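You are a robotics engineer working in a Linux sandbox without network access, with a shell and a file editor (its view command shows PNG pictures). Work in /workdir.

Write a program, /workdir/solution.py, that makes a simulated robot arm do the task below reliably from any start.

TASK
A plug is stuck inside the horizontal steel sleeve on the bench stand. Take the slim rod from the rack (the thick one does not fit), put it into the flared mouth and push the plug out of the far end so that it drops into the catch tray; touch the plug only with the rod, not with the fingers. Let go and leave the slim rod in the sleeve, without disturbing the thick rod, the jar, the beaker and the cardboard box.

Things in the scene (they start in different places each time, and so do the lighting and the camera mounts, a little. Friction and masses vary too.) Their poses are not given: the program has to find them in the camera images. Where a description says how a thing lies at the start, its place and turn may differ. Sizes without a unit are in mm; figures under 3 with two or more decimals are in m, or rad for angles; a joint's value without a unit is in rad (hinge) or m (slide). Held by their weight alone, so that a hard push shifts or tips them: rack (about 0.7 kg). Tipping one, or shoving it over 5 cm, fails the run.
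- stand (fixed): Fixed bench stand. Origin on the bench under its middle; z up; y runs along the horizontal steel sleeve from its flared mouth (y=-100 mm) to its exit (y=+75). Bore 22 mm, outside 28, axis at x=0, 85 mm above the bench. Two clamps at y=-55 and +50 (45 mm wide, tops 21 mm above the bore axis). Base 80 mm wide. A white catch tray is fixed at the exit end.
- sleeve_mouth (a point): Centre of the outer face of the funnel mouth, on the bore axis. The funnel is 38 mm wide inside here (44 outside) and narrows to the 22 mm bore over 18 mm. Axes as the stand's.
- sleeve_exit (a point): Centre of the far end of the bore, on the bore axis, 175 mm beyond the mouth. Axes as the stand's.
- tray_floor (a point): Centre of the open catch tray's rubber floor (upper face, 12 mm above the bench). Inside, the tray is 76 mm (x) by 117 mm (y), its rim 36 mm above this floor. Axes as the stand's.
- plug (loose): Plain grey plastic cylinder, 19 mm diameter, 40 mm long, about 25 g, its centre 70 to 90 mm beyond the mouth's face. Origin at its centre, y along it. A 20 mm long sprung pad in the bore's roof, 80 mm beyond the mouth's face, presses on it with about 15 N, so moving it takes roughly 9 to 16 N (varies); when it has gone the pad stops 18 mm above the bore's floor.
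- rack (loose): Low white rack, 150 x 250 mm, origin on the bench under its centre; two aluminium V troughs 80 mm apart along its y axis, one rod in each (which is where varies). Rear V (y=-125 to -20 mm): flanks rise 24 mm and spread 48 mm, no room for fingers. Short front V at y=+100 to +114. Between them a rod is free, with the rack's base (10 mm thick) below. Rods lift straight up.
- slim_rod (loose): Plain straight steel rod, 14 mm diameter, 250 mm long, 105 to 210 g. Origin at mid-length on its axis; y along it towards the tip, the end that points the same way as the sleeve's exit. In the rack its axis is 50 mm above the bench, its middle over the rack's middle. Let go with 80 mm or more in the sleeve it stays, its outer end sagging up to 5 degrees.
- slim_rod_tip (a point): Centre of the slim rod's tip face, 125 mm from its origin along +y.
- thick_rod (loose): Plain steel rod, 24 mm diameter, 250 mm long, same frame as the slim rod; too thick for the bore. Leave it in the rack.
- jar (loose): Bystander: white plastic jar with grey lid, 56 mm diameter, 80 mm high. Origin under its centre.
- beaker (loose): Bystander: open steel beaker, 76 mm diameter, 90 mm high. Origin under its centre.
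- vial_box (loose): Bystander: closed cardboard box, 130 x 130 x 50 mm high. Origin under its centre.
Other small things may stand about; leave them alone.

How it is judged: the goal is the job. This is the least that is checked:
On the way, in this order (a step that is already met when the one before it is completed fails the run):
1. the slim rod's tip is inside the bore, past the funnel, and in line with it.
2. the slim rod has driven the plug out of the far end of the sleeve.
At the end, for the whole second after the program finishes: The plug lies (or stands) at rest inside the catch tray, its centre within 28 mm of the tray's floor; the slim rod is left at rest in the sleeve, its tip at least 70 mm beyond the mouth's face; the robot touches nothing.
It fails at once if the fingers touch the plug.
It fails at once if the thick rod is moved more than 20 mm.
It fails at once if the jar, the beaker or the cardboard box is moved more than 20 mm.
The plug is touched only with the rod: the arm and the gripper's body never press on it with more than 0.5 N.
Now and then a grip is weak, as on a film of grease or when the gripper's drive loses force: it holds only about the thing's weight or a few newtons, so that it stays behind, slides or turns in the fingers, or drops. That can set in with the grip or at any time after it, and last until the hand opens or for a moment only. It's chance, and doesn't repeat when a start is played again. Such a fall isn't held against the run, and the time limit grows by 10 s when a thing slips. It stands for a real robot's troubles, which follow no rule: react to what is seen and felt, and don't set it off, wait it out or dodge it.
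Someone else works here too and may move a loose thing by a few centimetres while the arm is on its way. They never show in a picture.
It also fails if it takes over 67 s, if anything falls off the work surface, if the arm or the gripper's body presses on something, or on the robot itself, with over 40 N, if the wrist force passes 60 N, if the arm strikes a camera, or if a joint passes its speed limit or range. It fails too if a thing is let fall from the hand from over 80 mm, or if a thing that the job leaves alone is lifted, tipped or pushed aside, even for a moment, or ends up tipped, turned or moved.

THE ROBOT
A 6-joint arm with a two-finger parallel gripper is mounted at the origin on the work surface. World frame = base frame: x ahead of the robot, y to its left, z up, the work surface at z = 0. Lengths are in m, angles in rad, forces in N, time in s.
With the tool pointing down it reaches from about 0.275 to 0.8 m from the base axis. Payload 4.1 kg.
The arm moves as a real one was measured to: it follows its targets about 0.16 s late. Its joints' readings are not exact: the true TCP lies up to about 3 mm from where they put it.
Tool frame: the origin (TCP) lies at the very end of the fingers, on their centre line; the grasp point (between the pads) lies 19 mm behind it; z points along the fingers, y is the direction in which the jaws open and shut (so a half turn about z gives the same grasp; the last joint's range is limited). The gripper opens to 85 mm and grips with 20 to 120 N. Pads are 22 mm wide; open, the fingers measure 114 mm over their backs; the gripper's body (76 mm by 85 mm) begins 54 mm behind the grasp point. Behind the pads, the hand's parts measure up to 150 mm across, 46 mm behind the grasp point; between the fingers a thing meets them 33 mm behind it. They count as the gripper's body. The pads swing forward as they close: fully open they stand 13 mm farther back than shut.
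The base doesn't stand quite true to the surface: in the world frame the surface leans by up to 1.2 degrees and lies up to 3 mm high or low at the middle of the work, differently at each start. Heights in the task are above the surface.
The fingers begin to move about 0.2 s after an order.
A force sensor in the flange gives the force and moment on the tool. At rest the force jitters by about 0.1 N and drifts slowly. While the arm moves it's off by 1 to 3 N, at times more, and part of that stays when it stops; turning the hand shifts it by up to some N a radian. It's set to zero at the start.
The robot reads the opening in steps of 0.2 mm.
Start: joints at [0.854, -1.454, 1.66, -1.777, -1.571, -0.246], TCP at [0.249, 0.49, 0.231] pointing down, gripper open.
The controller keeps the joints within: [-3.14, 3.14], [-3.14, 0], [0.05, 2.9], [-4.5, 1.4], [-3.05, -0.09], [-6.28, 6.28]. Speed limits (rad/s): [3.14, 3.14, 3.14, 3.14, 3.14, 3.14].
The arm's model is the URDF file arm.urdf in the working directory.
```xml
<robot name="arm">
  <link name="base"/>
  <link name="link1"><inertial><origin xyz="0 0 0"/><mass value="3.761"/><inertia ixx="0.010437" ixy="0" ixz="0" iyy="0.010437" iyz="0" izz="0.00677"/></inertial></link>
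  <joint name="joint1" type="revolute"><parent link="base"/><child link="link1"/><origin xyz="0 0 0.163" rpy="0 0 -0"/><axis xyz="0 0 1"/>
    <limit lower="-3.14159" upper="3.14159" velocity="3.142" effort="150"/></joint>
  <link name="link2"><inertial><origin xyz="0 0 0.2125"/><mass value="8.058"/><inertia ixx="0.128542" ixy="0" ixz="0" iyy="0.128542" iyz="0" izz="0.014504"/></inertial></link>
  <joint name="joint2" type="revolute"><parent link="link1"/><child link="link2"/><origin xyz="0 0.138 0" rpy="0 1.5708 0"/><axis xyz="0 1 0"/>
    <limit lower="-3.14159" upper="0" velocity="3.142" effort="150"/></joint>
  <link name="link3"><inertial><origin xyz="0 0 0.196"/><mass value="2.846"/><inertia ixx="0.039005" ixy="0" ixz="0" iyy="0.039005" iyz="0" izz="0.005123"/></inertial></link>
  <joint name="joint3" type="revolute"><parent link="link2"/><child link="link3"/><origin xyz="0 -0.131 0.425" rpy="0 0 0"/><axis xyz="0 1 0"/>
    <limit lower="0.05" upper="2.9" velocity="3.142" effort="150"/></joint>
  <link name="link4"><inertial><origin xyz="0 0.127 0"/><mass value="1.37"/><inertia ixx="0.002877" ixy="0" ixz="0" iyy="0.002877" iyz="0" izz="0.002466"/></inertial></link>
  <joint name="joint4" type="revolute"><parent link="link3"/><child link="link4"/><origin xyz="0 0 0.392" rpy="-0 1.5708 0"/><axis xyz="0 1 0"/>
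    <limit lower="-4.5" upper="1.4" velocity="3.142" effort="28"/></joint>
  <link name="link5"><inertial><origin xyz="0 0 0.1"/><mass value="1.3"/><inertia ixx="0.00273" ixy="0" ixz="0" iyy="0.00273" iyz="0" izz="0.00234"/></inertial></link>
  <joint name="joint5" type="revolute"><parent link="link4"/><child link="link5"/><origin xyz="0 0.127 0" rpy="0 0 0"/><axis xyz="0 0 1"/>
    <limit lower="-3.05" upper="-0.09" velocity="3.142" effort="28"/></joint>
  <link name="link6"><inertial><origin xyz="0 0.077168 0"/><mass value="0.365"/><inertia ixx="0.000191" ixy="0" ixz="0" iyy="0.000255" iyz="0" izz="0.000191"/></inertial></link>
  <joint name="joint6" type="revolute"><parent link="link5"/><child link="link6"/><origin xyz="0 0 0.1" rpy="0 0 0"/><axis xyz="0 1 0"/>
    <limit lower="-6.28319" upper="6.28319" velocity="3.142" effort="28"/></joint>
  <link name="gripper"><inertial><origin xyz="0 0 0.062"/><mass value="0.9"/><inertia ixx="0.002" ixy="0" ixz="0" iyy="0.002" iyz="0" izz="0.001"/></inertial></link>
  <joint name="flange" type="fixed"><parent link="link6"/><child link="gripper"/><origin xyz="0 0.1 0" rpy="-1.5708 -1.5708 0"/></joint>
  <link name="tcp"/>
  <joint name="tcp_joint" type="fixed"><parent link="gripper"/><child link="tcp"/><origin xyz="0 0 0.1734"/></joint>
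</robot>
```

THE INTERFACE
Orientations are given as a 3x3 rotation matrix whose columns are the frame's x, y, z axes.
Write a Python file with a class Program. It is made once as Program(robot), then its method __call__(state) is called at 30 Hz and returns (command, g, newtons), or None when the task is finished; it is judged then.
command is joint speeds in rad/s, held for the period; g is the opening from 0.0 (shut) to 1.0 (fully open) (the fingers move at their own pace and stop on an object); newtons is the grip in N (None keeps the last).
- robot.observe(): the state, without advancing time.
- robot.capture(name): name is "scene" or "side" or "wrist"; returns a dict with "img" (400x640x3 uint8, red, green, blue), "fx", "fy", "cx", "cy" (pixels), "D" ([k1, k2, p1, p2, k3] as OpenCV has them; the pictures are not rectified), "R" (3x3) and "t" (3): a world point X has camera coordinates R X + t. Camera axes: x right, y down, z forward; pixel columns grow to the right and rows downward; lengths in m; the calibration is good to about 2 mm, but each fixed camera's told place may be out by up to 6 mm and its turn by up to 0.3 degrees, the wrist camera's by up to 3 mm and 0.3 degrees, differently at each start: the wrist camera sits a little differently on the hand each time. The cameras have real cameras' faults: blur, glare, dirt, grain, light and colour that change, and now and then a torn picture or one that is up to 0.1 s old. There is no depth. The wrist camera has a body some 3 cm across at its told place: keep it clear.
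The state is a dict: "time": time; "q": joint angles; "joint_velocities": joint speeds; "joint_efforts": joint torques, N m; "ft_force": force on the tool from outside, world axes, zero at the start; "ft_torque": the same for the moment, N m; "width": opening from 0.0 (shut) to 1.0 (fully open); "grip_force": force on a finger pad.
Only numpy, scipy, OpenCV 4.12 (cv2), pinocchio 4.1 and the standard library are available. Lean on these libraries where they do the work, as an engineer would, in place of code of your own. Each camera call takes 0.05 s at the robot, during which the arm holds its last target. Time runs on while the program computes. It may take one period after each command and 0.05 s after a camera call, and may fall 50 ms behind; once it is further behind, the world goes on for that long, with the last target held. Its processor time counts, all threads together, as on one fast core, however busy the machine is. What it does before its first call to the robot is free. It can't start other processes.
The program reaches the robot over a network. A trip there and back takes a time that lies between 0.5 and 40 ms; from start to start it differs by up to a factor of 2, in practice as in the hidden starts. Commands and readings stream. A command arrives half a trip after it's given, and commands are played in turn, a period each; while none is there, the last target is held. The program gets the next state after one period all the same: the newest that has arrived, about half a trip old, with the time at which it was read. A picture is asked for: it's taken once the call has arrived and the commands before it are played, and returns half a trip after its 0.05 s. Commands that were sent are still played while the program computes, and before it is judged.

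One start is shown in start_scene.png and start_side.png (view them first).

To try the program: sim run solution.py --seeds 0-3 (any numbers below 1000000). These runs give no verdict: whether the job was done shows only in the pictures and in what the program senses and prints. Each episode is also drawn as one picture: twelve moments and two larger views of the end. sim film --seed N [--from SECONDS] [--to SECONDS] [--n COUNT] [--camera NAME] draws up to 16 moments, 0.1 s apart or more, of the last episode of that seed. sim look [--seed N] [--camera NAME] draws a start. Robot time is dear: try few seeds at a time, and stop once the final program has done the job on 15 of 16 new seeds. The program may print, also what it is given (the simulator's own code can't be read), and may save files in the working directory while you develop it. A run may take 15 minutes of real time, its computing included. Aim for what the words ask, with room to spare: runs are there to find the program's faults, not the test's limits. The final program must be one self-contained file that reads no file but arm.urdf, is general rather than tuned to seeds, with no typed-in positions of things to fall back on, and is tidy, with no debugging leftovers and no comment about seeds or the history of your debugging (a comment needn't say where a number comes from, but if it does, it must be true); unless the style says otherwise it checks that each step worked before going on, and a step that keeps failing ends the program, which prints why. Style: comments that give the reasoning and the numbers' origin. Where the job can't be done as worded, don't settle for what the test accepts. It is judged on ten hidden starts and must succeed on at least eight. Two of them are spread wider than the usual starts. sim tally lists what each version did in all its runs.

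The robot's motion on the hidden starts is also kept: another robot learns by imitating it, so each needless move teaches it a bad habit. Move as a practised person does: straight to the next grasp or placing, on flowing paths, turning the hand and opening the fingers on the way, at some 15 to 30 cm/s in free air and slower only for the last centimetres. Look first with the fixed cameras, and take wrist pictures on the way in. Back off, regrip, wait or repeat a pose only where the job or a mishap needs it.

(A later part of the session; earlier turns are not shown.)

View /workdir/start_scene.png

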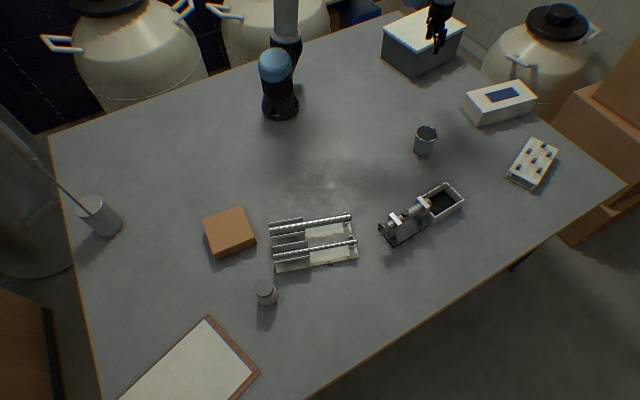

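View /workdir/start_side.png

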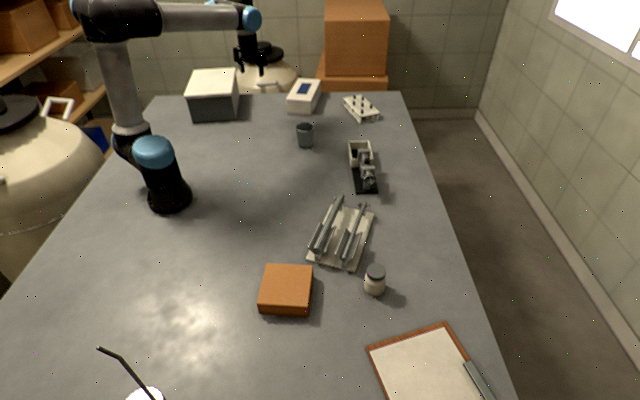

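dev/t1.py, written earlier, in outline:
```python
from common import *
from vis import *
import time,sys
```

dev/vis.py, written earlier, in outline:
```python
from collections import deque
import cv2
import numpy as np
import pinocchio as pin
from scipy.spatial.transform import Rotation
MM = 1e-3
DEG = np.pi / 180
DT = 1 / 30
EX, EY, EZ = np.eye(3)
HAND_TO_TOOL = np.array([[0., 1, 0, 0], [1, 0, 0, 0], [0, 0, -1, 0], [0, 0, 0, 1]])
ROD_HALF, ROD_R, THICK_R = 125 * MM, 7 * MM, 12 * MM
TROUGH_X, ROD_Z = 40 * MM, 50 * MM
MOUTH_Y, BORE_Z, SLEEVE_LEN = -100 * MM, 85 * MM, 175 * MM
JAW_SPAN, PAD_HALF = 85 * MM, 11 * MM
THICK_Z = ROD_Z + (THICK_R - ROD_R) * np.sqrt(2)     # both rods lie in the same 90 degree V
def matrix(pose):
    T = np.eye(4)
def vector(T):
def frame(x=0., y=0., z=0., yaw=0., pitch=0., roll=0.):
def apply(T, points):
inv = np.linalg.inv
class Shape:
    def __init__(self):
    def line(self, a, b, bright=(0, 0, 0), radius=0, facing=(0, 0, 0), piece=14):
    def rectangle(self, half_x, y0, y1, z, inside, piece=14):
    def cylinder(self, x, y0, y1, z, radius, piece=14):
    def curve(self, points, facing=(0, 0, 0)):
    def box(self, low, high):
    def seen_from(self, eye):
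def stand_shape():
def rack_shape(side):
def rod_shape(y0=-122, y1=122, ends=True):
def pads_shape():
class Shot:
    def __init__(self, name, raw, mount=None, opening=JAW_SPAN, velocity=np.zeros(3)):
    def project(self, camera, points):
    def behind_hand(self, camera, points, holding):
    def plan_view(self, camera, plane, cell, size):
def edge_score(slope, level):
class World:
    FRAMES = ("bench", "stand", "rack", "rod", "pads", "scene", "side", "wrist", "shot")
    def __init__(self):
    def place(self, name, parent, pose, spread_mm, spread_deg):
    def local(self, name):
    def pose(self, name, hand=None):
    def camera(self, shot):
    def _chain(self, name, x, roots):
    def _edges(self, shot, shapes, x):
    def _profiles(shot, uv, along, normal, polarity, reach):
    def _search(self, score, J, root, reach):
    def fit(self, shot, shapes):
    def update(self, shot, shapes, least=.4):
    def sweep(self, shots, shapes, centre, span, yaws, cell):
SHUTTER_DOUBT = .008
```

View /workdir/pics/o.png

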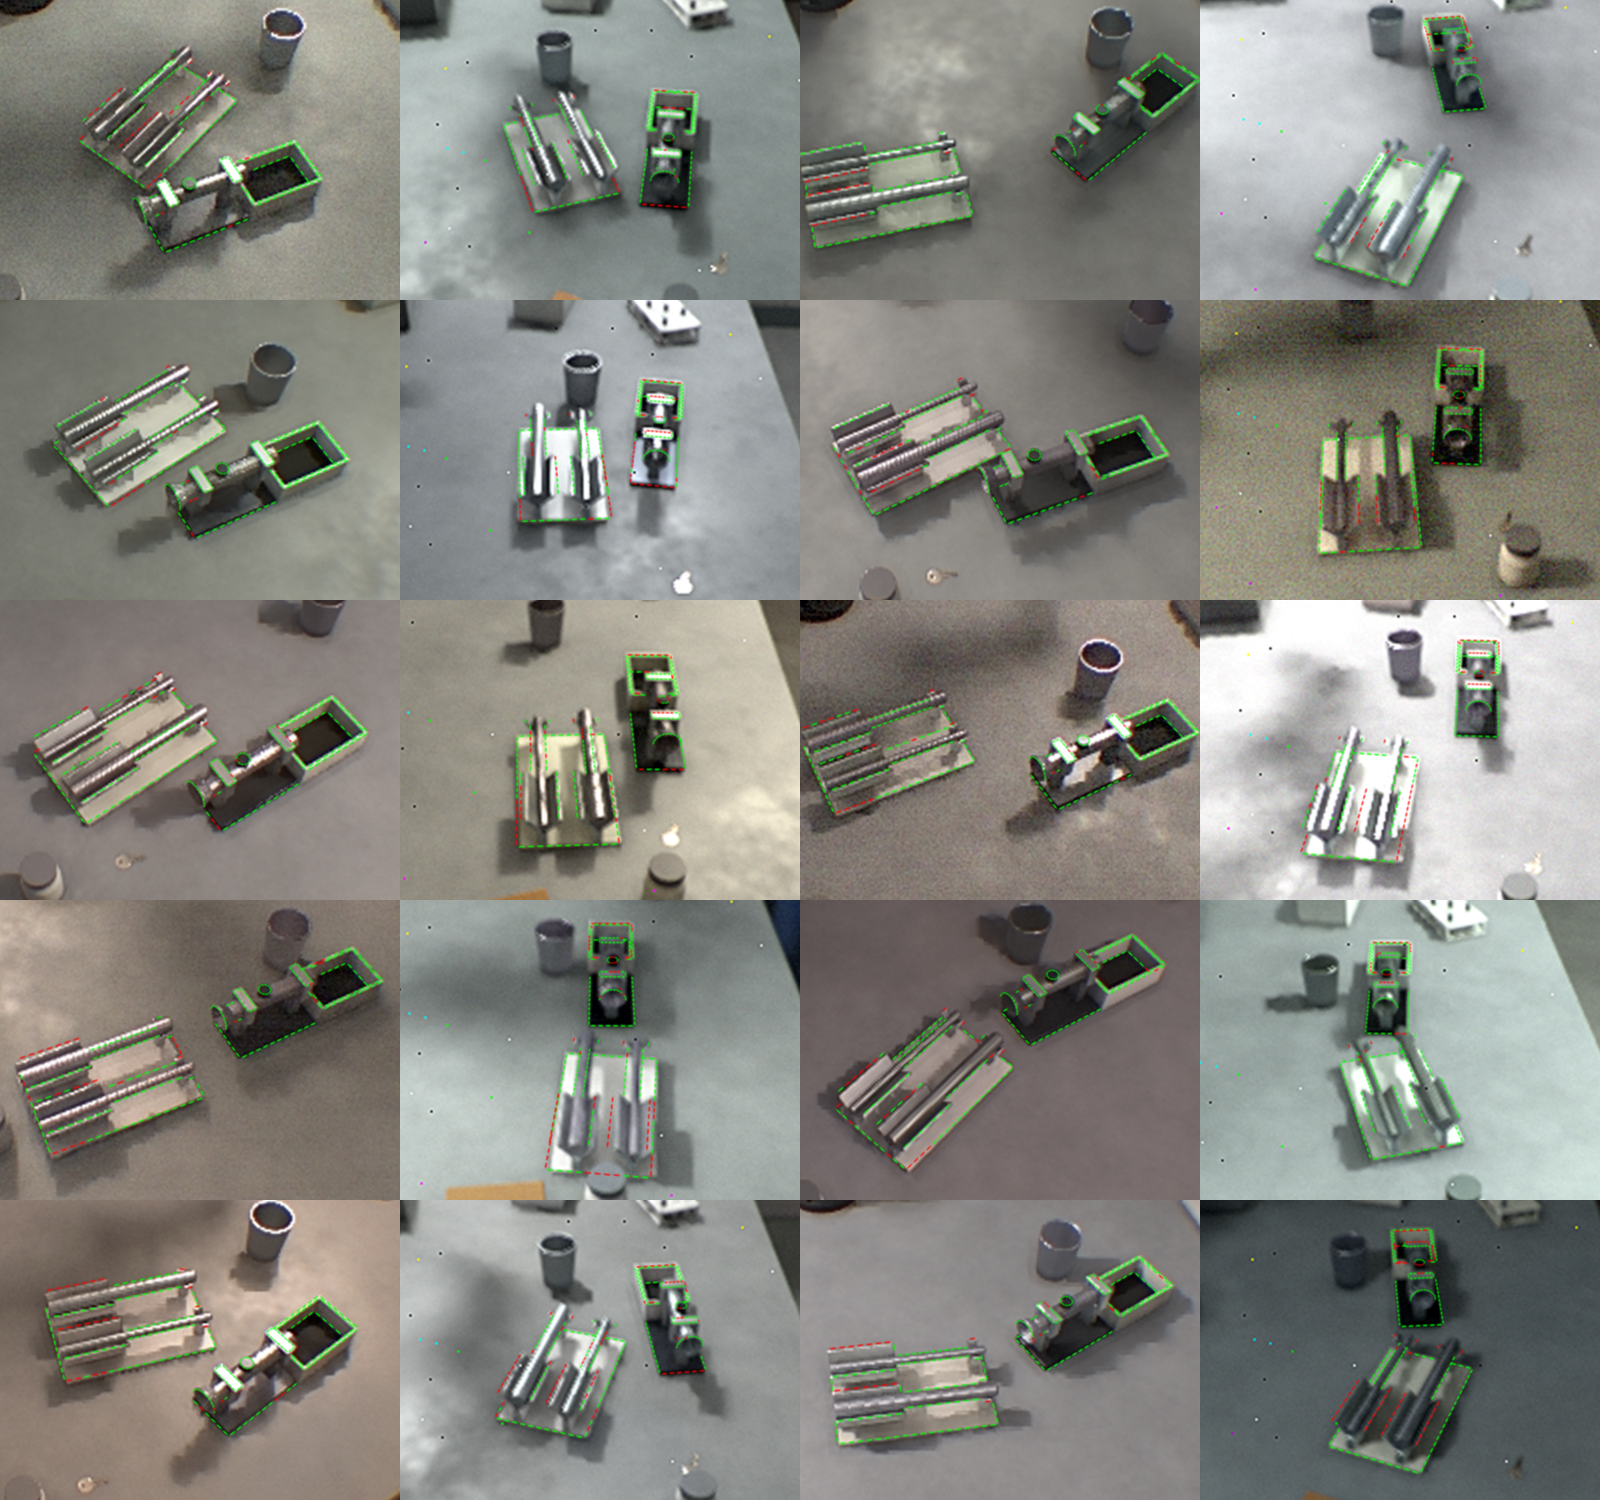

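```bash
cd /workdir/dev; cat > t2.py <<'E'
from t1 import *
import vis
m=pin.buildModelFromUrdf('../arm.urdf');d=m.createData();f=m.getFrameId('tcp')
def fk(q): pin.framesForwardKinematics(m,d,q); return d.oMf[f].homogeneous@HAND_TO_TOOL
log,caps=pickle.load(open('../data/fly.pkl','rb'))
ST=stand_shape();RK={s:rack_shape(s) for s in(-1,1)};RD=rod_shape();PD=pads_shape()
w=World()
mount=inv(fk(caps[2][2]['q']))@Shot('wrist',caps[2][1]).pose
w.place('stand','bench',[.05,.201,0,8*DEG,0,0],[5,5,0],[2.5,0,0])
w.place('rack','bench',[-.06,-.1466,0,-20*DEG,0,0],[5,5,0],[2.5,0,0]);w.place('rod','rack',[-.04,0,.05,0,0,0],[0,2,0],[0,0,0])
ims=[]
vis.SHUTTER_DOUBT=.02
for i in [2,5,6,7,8,9,13,14,15,3,4,10,11,12]:
    n,c,s0,s1=caps[i]
    v=((fk(s0['q']+1e-3*s0['joint_velocities'])-fk(s0['q']))@mount)[:3,3]*1e3
    sh=Shot(n,c,mount,s0['width']*.085,v)
    t=time.process_time()
    ok=w.update(sh,{'pads':PD} if i==2 else {'stand':ST,'rack':RK[-1],'rod':RD})
    t=time.process_time()-t
    vc=sh.pose[:3,:3].T@v
    print(i,ok,'%.3f'%t,'v %.2f dt %.1f'%(np.linalg.norm(v),1e3*w.local('shot')[:3]@vc/(vc@vc+1e-3)),{k:(round(float(a),2),int(b)) for k,(a,b) in w.support.items()},vector(w.pose('stand'))*U,vector(w.pose('rod'))*U,w.local('wrist')*U,w.local('shot')*U)
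    ims.append(draw(np.clip(c['img']*1.4,0,255).astype('uint8'),w,2)[:,100:1180])
print(np.sqrt(np.diag(w.P)).reshape(-1,6)*U)
save('o',np.vstack([np.hstack([ims[0],ims[2]]),np.hstack([ims[5],ims[7]])]))
E
OMP_NUM_THREADS=1 python3 t2.py
```

View /workdir/pics/o.png

```text
2 True 0.010 v 0.00 dt 0.0 {'pads': (0.79, 28)} [600. 201.   0.   8.   0.   0.] [ 452.4 -132.9   50.   -20.     0.     0. ] [ 1.8 -1.8  1.  -0.1  0.1 -0. ] [0. 0. 0. 0. 0. 0.]
5 True 0.027 v 0.00 dt 0.1 {'stand': (0.99, 83), 'rack': (0.0, 0), 'rod': (0.0, 0)} [596.3 206.9  -4.7   7.3  -0.    1.5] [ 453.7 -132.7   50.3  -20.    -0.7    1.3] [ 1.5 -1.9  1.  -0.1  0.   0.1] [ 0.  0. -0.  0. -0.  0.]
6 True 0.024 v 0.00 dt -0.3 {'stand': (0.84, 124), 'rack': (0.0, 0), 'rod': (0.0, 0)} [596.6 207.2  -5.1   7.5  -0.1   1.2] [ 453.5 -132.7   49.5  -20.    -0.7    1.1] [ 1.6 -1.9  0.9 -0.1  0.   0. ] [ 0.   0.2 -0.1  0.  -0.  -0. ]
7 True 0.023 v 0.00 dt 0.1 {'stand': (0.85, 68), 'rack': (1.0, 4), 'rod': (0.0, 0)} [597.  207.7  -5.5   7.6   0.1   1.2] [ 454.  -131.3   47.9  -20.3   -0.5    1.1] [ 1.5 -1.6  0.8 -0.2  0.1  0. ] [-0.2  0.1 -0.2  0.  -0.  -0. ]
8 True 0.022 v 0.00 dt 0.2 {'stand': (0.91, 35), 'rack': (1.0, 11), 'rod': (0.0, 0)} [597.2 207.9  -5.5   7.6   0.1   1.1] [ 449.5 -129.6   47.6  -20.4   -0.4    1. ] [ 1.3 -1.5  0.8 -0.2  0.2  0.1] [-0.1  0.1 -0.  -0.  -0.  -0. ]
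9 True 0.019 v 0.00 dt 0.3 {'stand': (0.89, 47), 'rack': (0.0, 0), 'rod': (0.0, 0)} [596.9 207.9  -5.6   7.6   0.2   1.2] [ 449.3 -129.8   47.4  -20.4   -0.4    1.1] [ 1.5 -1.3  0.8 -0.3  0.2  0. ] [ 0.2  0.2 -0.1 -0.  -0.  -0. ]
13 True 0.026 v 0.00 dt -0.1 {'stand': (0.0, 0), 'rack': (0.74, 73), 'rod': (0.79, 52)} [596.9 207.8  -5.7   7.7   0.2   1.2] [ 449.1 -133.    47.1  -20.3   -0.4    1.1] [ 1.3 -1.2  0.8 -0.3  0.2  0.1] [-0.2 -0.  -0.  -0.  -0.  -0. ]
14 True 0.023 v 0.00 dt -0.2 {'stand': (0.0, 0), 'rack': (0.67, 58), 'rod': (0.89, 45)} [597.  207.8  -5.7   7.7   0.2   1.1] [ 449.1 -133.4   46.9  -20.3   -0.3    1.1] [ 1.2 -1.1  0.8 -0.3  0.2  0.1] [-0.1  0.  -0.1 -0.  -0.   0. ]
15 True 0.021 v 0.00 dt -0.1 {'stand': (0.0, 0), 'rack': (0.74, 47), 'rod': (1.0, 28)} [597.  207.6  -5.7   7.7   0.1   1.1] [ 449.1 -133.6   47.2  -20.3   -0.4    1.1] [ 1.2 -1.4  0.9 -0.3  0.1  0.1] [-0.  -0.1  0.3  0.   0.   0. ]
3 True 0.019 v 0.28 dt 0.5 {'stand': (0.52, 29), 'rack': (0.0, 0), 'rod': (0.0, 0)} [596.9 207.9  -5.7   7.8   0.1   1.1] [ 449.3 -133.4   47.2  -20.2   -0.4    1. ] [ 0.9 -1.6  0.7 -0.4  0.1  0.2] [ 0.3 -0.3 -0.1 -0.   0.   0. ]
4 True 0.023 v 0.36 dt 8.4 {'stand': (0.67, 72), 'rack': (0.0, 0), 'rod': (0.0, 0)} [596.9 207.9  -5.6   7.8   0.1   1.1] [ 449.3 -133.3   47.2  -20.2   -0.4    1. ] [ 0.9 -1.6  0.7 -0.4  0.1  0.2] [ 2.5  1.5  0.8 -0.   0.   0. ]
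10 True 0.022 v 0.15 dt 1.0 {'stand': (0.67, 48), 'rack': (0.0, 0), 'rod': (0.0, 0)} [596.9 207.9  -5.6   7.8   0.1   1. ] [ 449.3 -133.4   47.2  -20.2   -0.4    1. ] [ 0.8 -1.6  0.7 -0.4  0.1  0.2] [-0.   0.2  0.2  0.  -0.   0. ]
11 True 0.023 v 0.33 dt -9.4 {'stand': (0.51, 41), 'rack': (0.53, 19), 'rod': (0.0, 0)} [596.9 208.   -5.5   7.8   0.1   1. ] [ 449.5 -133.2   47.2  -20.2   -0.4    1. ] [ 0.8 -1.6  0.7 -0.4  0.2  0.2] [ 1.7 -2.6  0.1  0.   0.  -0. ]
12 True 0.021 v 0.33 dt -2.6 {'stand': (0.0, 0), 'rack': (0.64, 53), 'rod': (0.74, 19)} [596.9 208.   -5.5   7.8   0.1   1. ] [ 449.4 -133.2   47.2  -20.2   -0.4    1. ] [ 0.8 -1.6  0.7 -0.4  0.2  0.2] [ 0.4 -0.8  0.1 -0.  -0.   0. ]
[[0.  0.  0.6 0.  0.  0.1]
 [0.3 0.5 0.  0.1 0.  0. ]
 [0.3 0.5 0.  0.1 0.  0. ]
 [0.  0.3 0.  0.  0.  0. ]
 [0.1 0.4 0.5 0.  0.  0. ]
 [3.5 3.5 3.5 0.2 0.2 0.2]
 [3.5 3.5 3.5 0.2 0.2 0.2]
 [0.2 0.5 0.5 0.  0.1 0.1]
 [0.3 0.4 0.3 0.  0.  0. ]]
```

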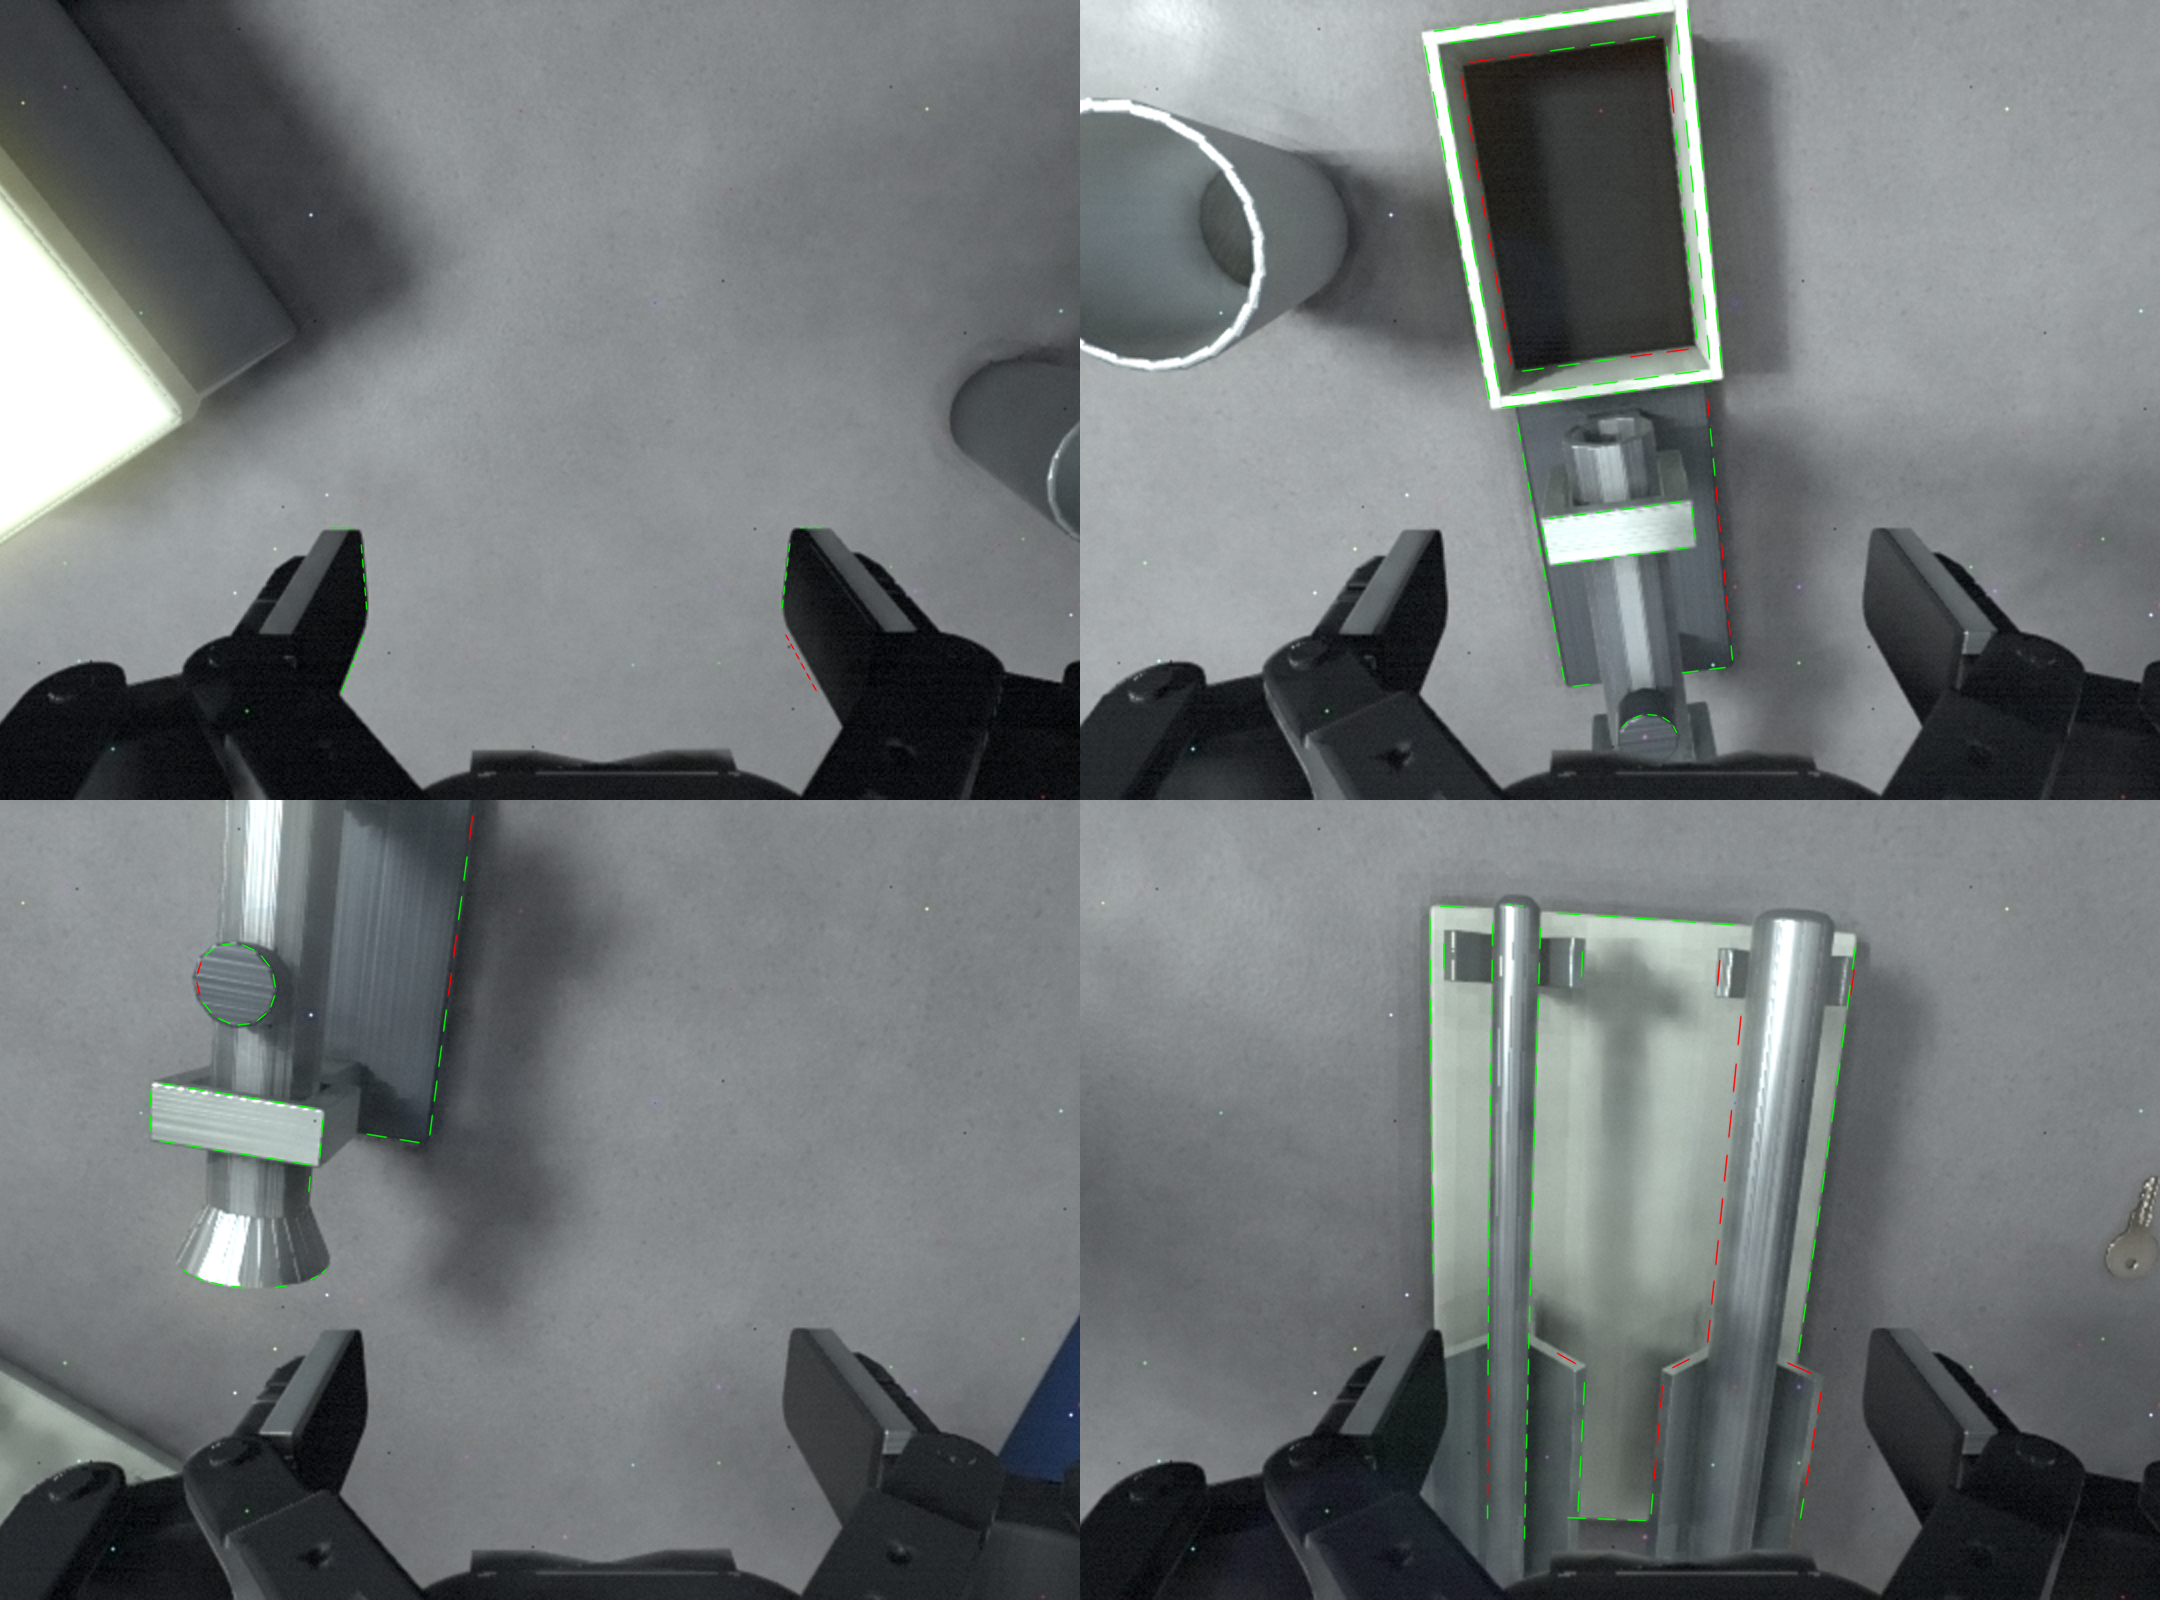

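```bash
cd /workdir/dev; cat > t3.py <<'E'
from t1 import *
log,caps=pickle.load(open('../data/fly.pkl','rb'))
# plan views of the rack at rod height, and pads across starts
ims=[]
for i in range(0,20,2):
    im=load(i)['caps'][2][1]['img']
    ims.append(cv2.resize(np.hstack([im[250:370,190:260],im[250:370,430:500]]),None,fx=3,fy=3,interpolation=cv2.INTER_CUBIC))
save('o',np.vstack([np.hstack(ims[:5]),np.hstack(ims[5:])]))
w=World()
for i in (13,14,15):
  sh=Shot('wrist',caps[i][1]);cam=sh.pose@frame(.0012,-.0014,.0009,-.3*DEG,.1*DEG,.1*DEG)
  R=frame(.4491,-.1334,.047,-20.3*DEG,-.35*DEG,1.1*DEG)@frame(.04,0,-.05)
  print('eye',apply(inv(R),cam[:3,3])*1e3)
  for z,y in((.01,.05),(.05,.05),(.057,.05),(.064,-.05)):
    v=sh.plan_view(cam,R@frame(-.1,y-.015,z),.00025,(800,120)).mean(0);g=np.gradient(v)
    from scipy.signal import find_peaks
    pk=find_peaks(abs(g),height=.8,distance=4)[0]
    print(z,[(round(float(p*.25-100),1),int(np.sign(g[p]))) for p in pk])
E
python3 t3.py
```

View /workdir/pics/o.png

```text
eye [ -4.3  74.3 365.1]
0.01 [(-78.8, -1), (-76.0, 1), (-74.8, 1), (-73.8, 1), (-66.2, -1), (-52.2, -1), (-49.8, 1), (-48.2, 1), (-46.0, -1), (-42.2, -1), (-40.2, -1), (-36.8, 1), (-12.5, -1), (2.2, 1), (34.0, -1), (40.0, 1), (41.8, -1), (43.5, 1), (46.0, -1), (52.0, -1), (53.8, -1), (57.2, -1), (60.8, 1), (75.0, -1)]
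0.05 [(-70.5, -1), (-67.0, 1), (-66.0, 1), (-64.5, -1), (-59.2, -1), (-47.0, -1), (-44.8, 1), (-43.5, 1), (-41.5, -1), (-38.0, -1), (-36.2, -1), (-33.0, 1), (-11.5, -1), (1.8, 1), (29.8, -1), (35.0, 1), (36.8, -1), (38.0, 1), (40.2, -1), (45.8, -1), (47.2, -1), (50.5, -1), (53.5, 1), (58.8, -1), (66.0, -1)]
0.057 [(-69.0, -1), (-66.5, 1), (-65.5, 1), (-63.8, 1), (-58.0, -1), (-46.0, -1), (-43.8, 1), (-42.5, 1), (-40.5, -1), (-37.2, -1), (-35.5, -1), (-32.2, 1), (-11.5, -1), (1.5, 1), (29.0, -1), (34.2, 1), (35.8, -1), (37.2, 1), (39.2, -1), (44.8, -1), (46.0, -1), (49.2, -1), (52.2, 1), (57.2, -1), (64.5, -1)]
0.064 [(-67.0, 1), (-65.2, 1), (-63.5, -1), (-62.5, -1), (-49.2, -1), (-48.2, -1), (-43.2, 1), (-42.0, 1), (-36.8, -1), (-35.0, -1), (-31.8, -1), (-27.5, 1), (-17.2, 1), (-15.2, -1), (-12.2, 1), (15.5, 1), (17.5, -1), (23.2, -1), (29.2, 1), (32.8, 1), (42.8, -1), (48.2, -1), (51.0, -1), (55.5, 1), (63.5, 1), (66.0, -1), (67.2, -1)]
eye [-12.9 102.8 275.3]
0.01 [(-78.5, -1), (-74.8, 1), (-65.8, -1), (-53.0, -1), (-50.8, 1), (-48.5, 1), (-46.8, -1), (-45.0, -1), (-42.8, -1), (-40.5, -1), (-36.8, 1), (-24.2, 1), (-11.8, -1), (7.0, 1), (38.0, -1), (45.5, 1), (47.2, -1), (49.0, 1), (51.2, -1), (54.0, -1), (55.8, 1), (58.2, -1), (60.8, -1), (64.0, -1), (66.5, 1), (74.8, -1)]
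0.05 [(-68.8, -1), (-65.5, 1), (-63.5, -1), (-57.8, -1), (-47.0, -1), (-45.0, 1), (-43.2, 1), (-41.8, -1), (-39.8, -1), (-38.2, -1), (-36.2, -1), (-33.2, 1), (-22.2, 1), (-15.8, -1), (-11.5, -1), (-0.2, 1), (30.2, -1), (32.8, -1), (36.8, 1), (38.2, -1), (39.8, 1), (41.5, -1), (44.0, -1), (45.2, 1), (47.5, -1), (49.5, -1), (52.2, -1), (54.5, 1), (61.5, -1), (64.5, 1)]
0.057 [(-67.0, -1), (-64.0, 1), (-62.0, -1), (-56.5, -1), (-46.0, -1), (-44.0, 1), (-42.2, 1), (-41.0, -1), (-39.0, -1), (-37.5, -1), (-35.5, -1), (-32.5, 1), (-22.0, 1), (-15.8, -1), (-11.5, -1), (-0.5, 1), (29.0, -1), (31.2, -1), (35.0, 1), (36.8, -1), (38.0, 1), (40.0, -1), (42.2, -1), (43.5, 1), (45.8, -1), (47.5, -1), (50.2, -1), (52.5, 1), (59.2, -1), (62.0, 1)]
0.064 [(-99.5, -1), (-90.5, 1), (-83.5, -1), (-65.5, 1), (-60.5, 1), (-59.0, 1), (-48.2, -1), (-43.5, 1), (-42.0, 1), (-37.2, -1), (-31.8, -1), (-27.8, 1), (-25.0, 1), (-16.5, 1), (-12.5, 1), (0.8, -1), (15.8, 1), (17.5, -1), (22.0, -1), (27.8, 1), (32.5, 1), (43.0, -1), (50.5, -1), (54.2, 1), (60.5, 1), (63.8, 1), (66.8, -1)]
eye [ 78.9  -1.5 276.2]
0.01 [(-77.5, -1), (-74.5, 1), (-70.8, -1), (-67.8, 1), (-64.5, -1), (-59.2, -1), (-52.2, 1), (-40.0, 1), (-17.0, -1), (-11.0, -1), (-1.5, 1), (3.8, 1), (17.0, -1), (20.2, 1), (21.8, -1), (23.8, 1), (26.5, -1), (28.5, 1), (30.2, -1), (35.0, -1), (36.5, 1), (38.5, -1), (46.0, 1), (57.8, 1), (64.8, -1), (65.8, -1), (70.2, -1), (75.2, -1), (78.8, 1)]
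0.05 [(-51.2, 1), (-48.0, -1), (-45.5, 1), (-44.2, 1), (-41.0, -1), (-39.0, -1), (-32.5, 1), (-2.2, -1), (3.0, -1), (10.8, 1), (15.2, 1), (18.2, 1), (26.5, -1), (29.2, 1), (30.2, -1), (32.0, 1), (34.8, -1), (36.0, 1), (37.5, -1), (41.5, -1), (43.0, 1), (44.5, -1), (51.0, 1), (60.8, 1), (66.0, -1), (67.8, -1), (71.5, -1), (75.8, -1), (78.8, 1), (85.0, 1)]
0.057 [(-47.2, 1), (-43.5, -1), (-41.5, 1), (-40.5, 1), (-37.5, -1), (-35.2, -1), (-29.0, 1), (0.2, -1), (5.2, -1), (13.0, 1), (17.2, 1), (20.0, 1), (28.0, -1), (30.8, 1), (31.8, -1), (33.5, 1), (36.0, -1), (37.5, 1), (39.0, -1), (42.8, -1), (44.2, 1), (45.5, -1), (51.8, 1), (61.2, 1), (66.2, -1), (68.0, -1), (71.5, -1), (75.8, -1), (78.8, 1), (84.8, 1), (98.8, 1)]
0.064 [(-65.5, 1), (-64.2, -1), (-62.5, -1), (-60.5, 1), (-59.2, -1), (-55.8, 1), (-54.8, -1), (-52.0, -1), (-50.8, 1), (-48.5, -1), (-47.0, 1), (-40.8, 1), (-38.8, 1), (-35.8, -1), (-34.0, -1), (-31.8, -1), (-27.0, 1), (-25.5, -1), (-23.2, 1), (-20.5, 1), (-17.0, 1), (-15.8, -1), (-13.5, -1), (-11.2, 1), (-1.8, 1), (-0.5, 1), (13.2, -1), (15.2, 1), (16.5, -1), (19.2, -1), (25.2, -1), (29.5, 1), (31.8, 1), (33.0, -1), (34.2, 1), (36.8, -1), (39.0, 1), (40.8, -1), (42.5, -1), (43.8, -1), (45.0, 1), (46.2, -1), (52.8, -1), (57.2, 1), (59.2, 1), (61.2, 1), (63.2, 1), (64.5, -1), (67.8, 1), (72.5, 1), (76.0, -1), (79.0, 1)]
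```

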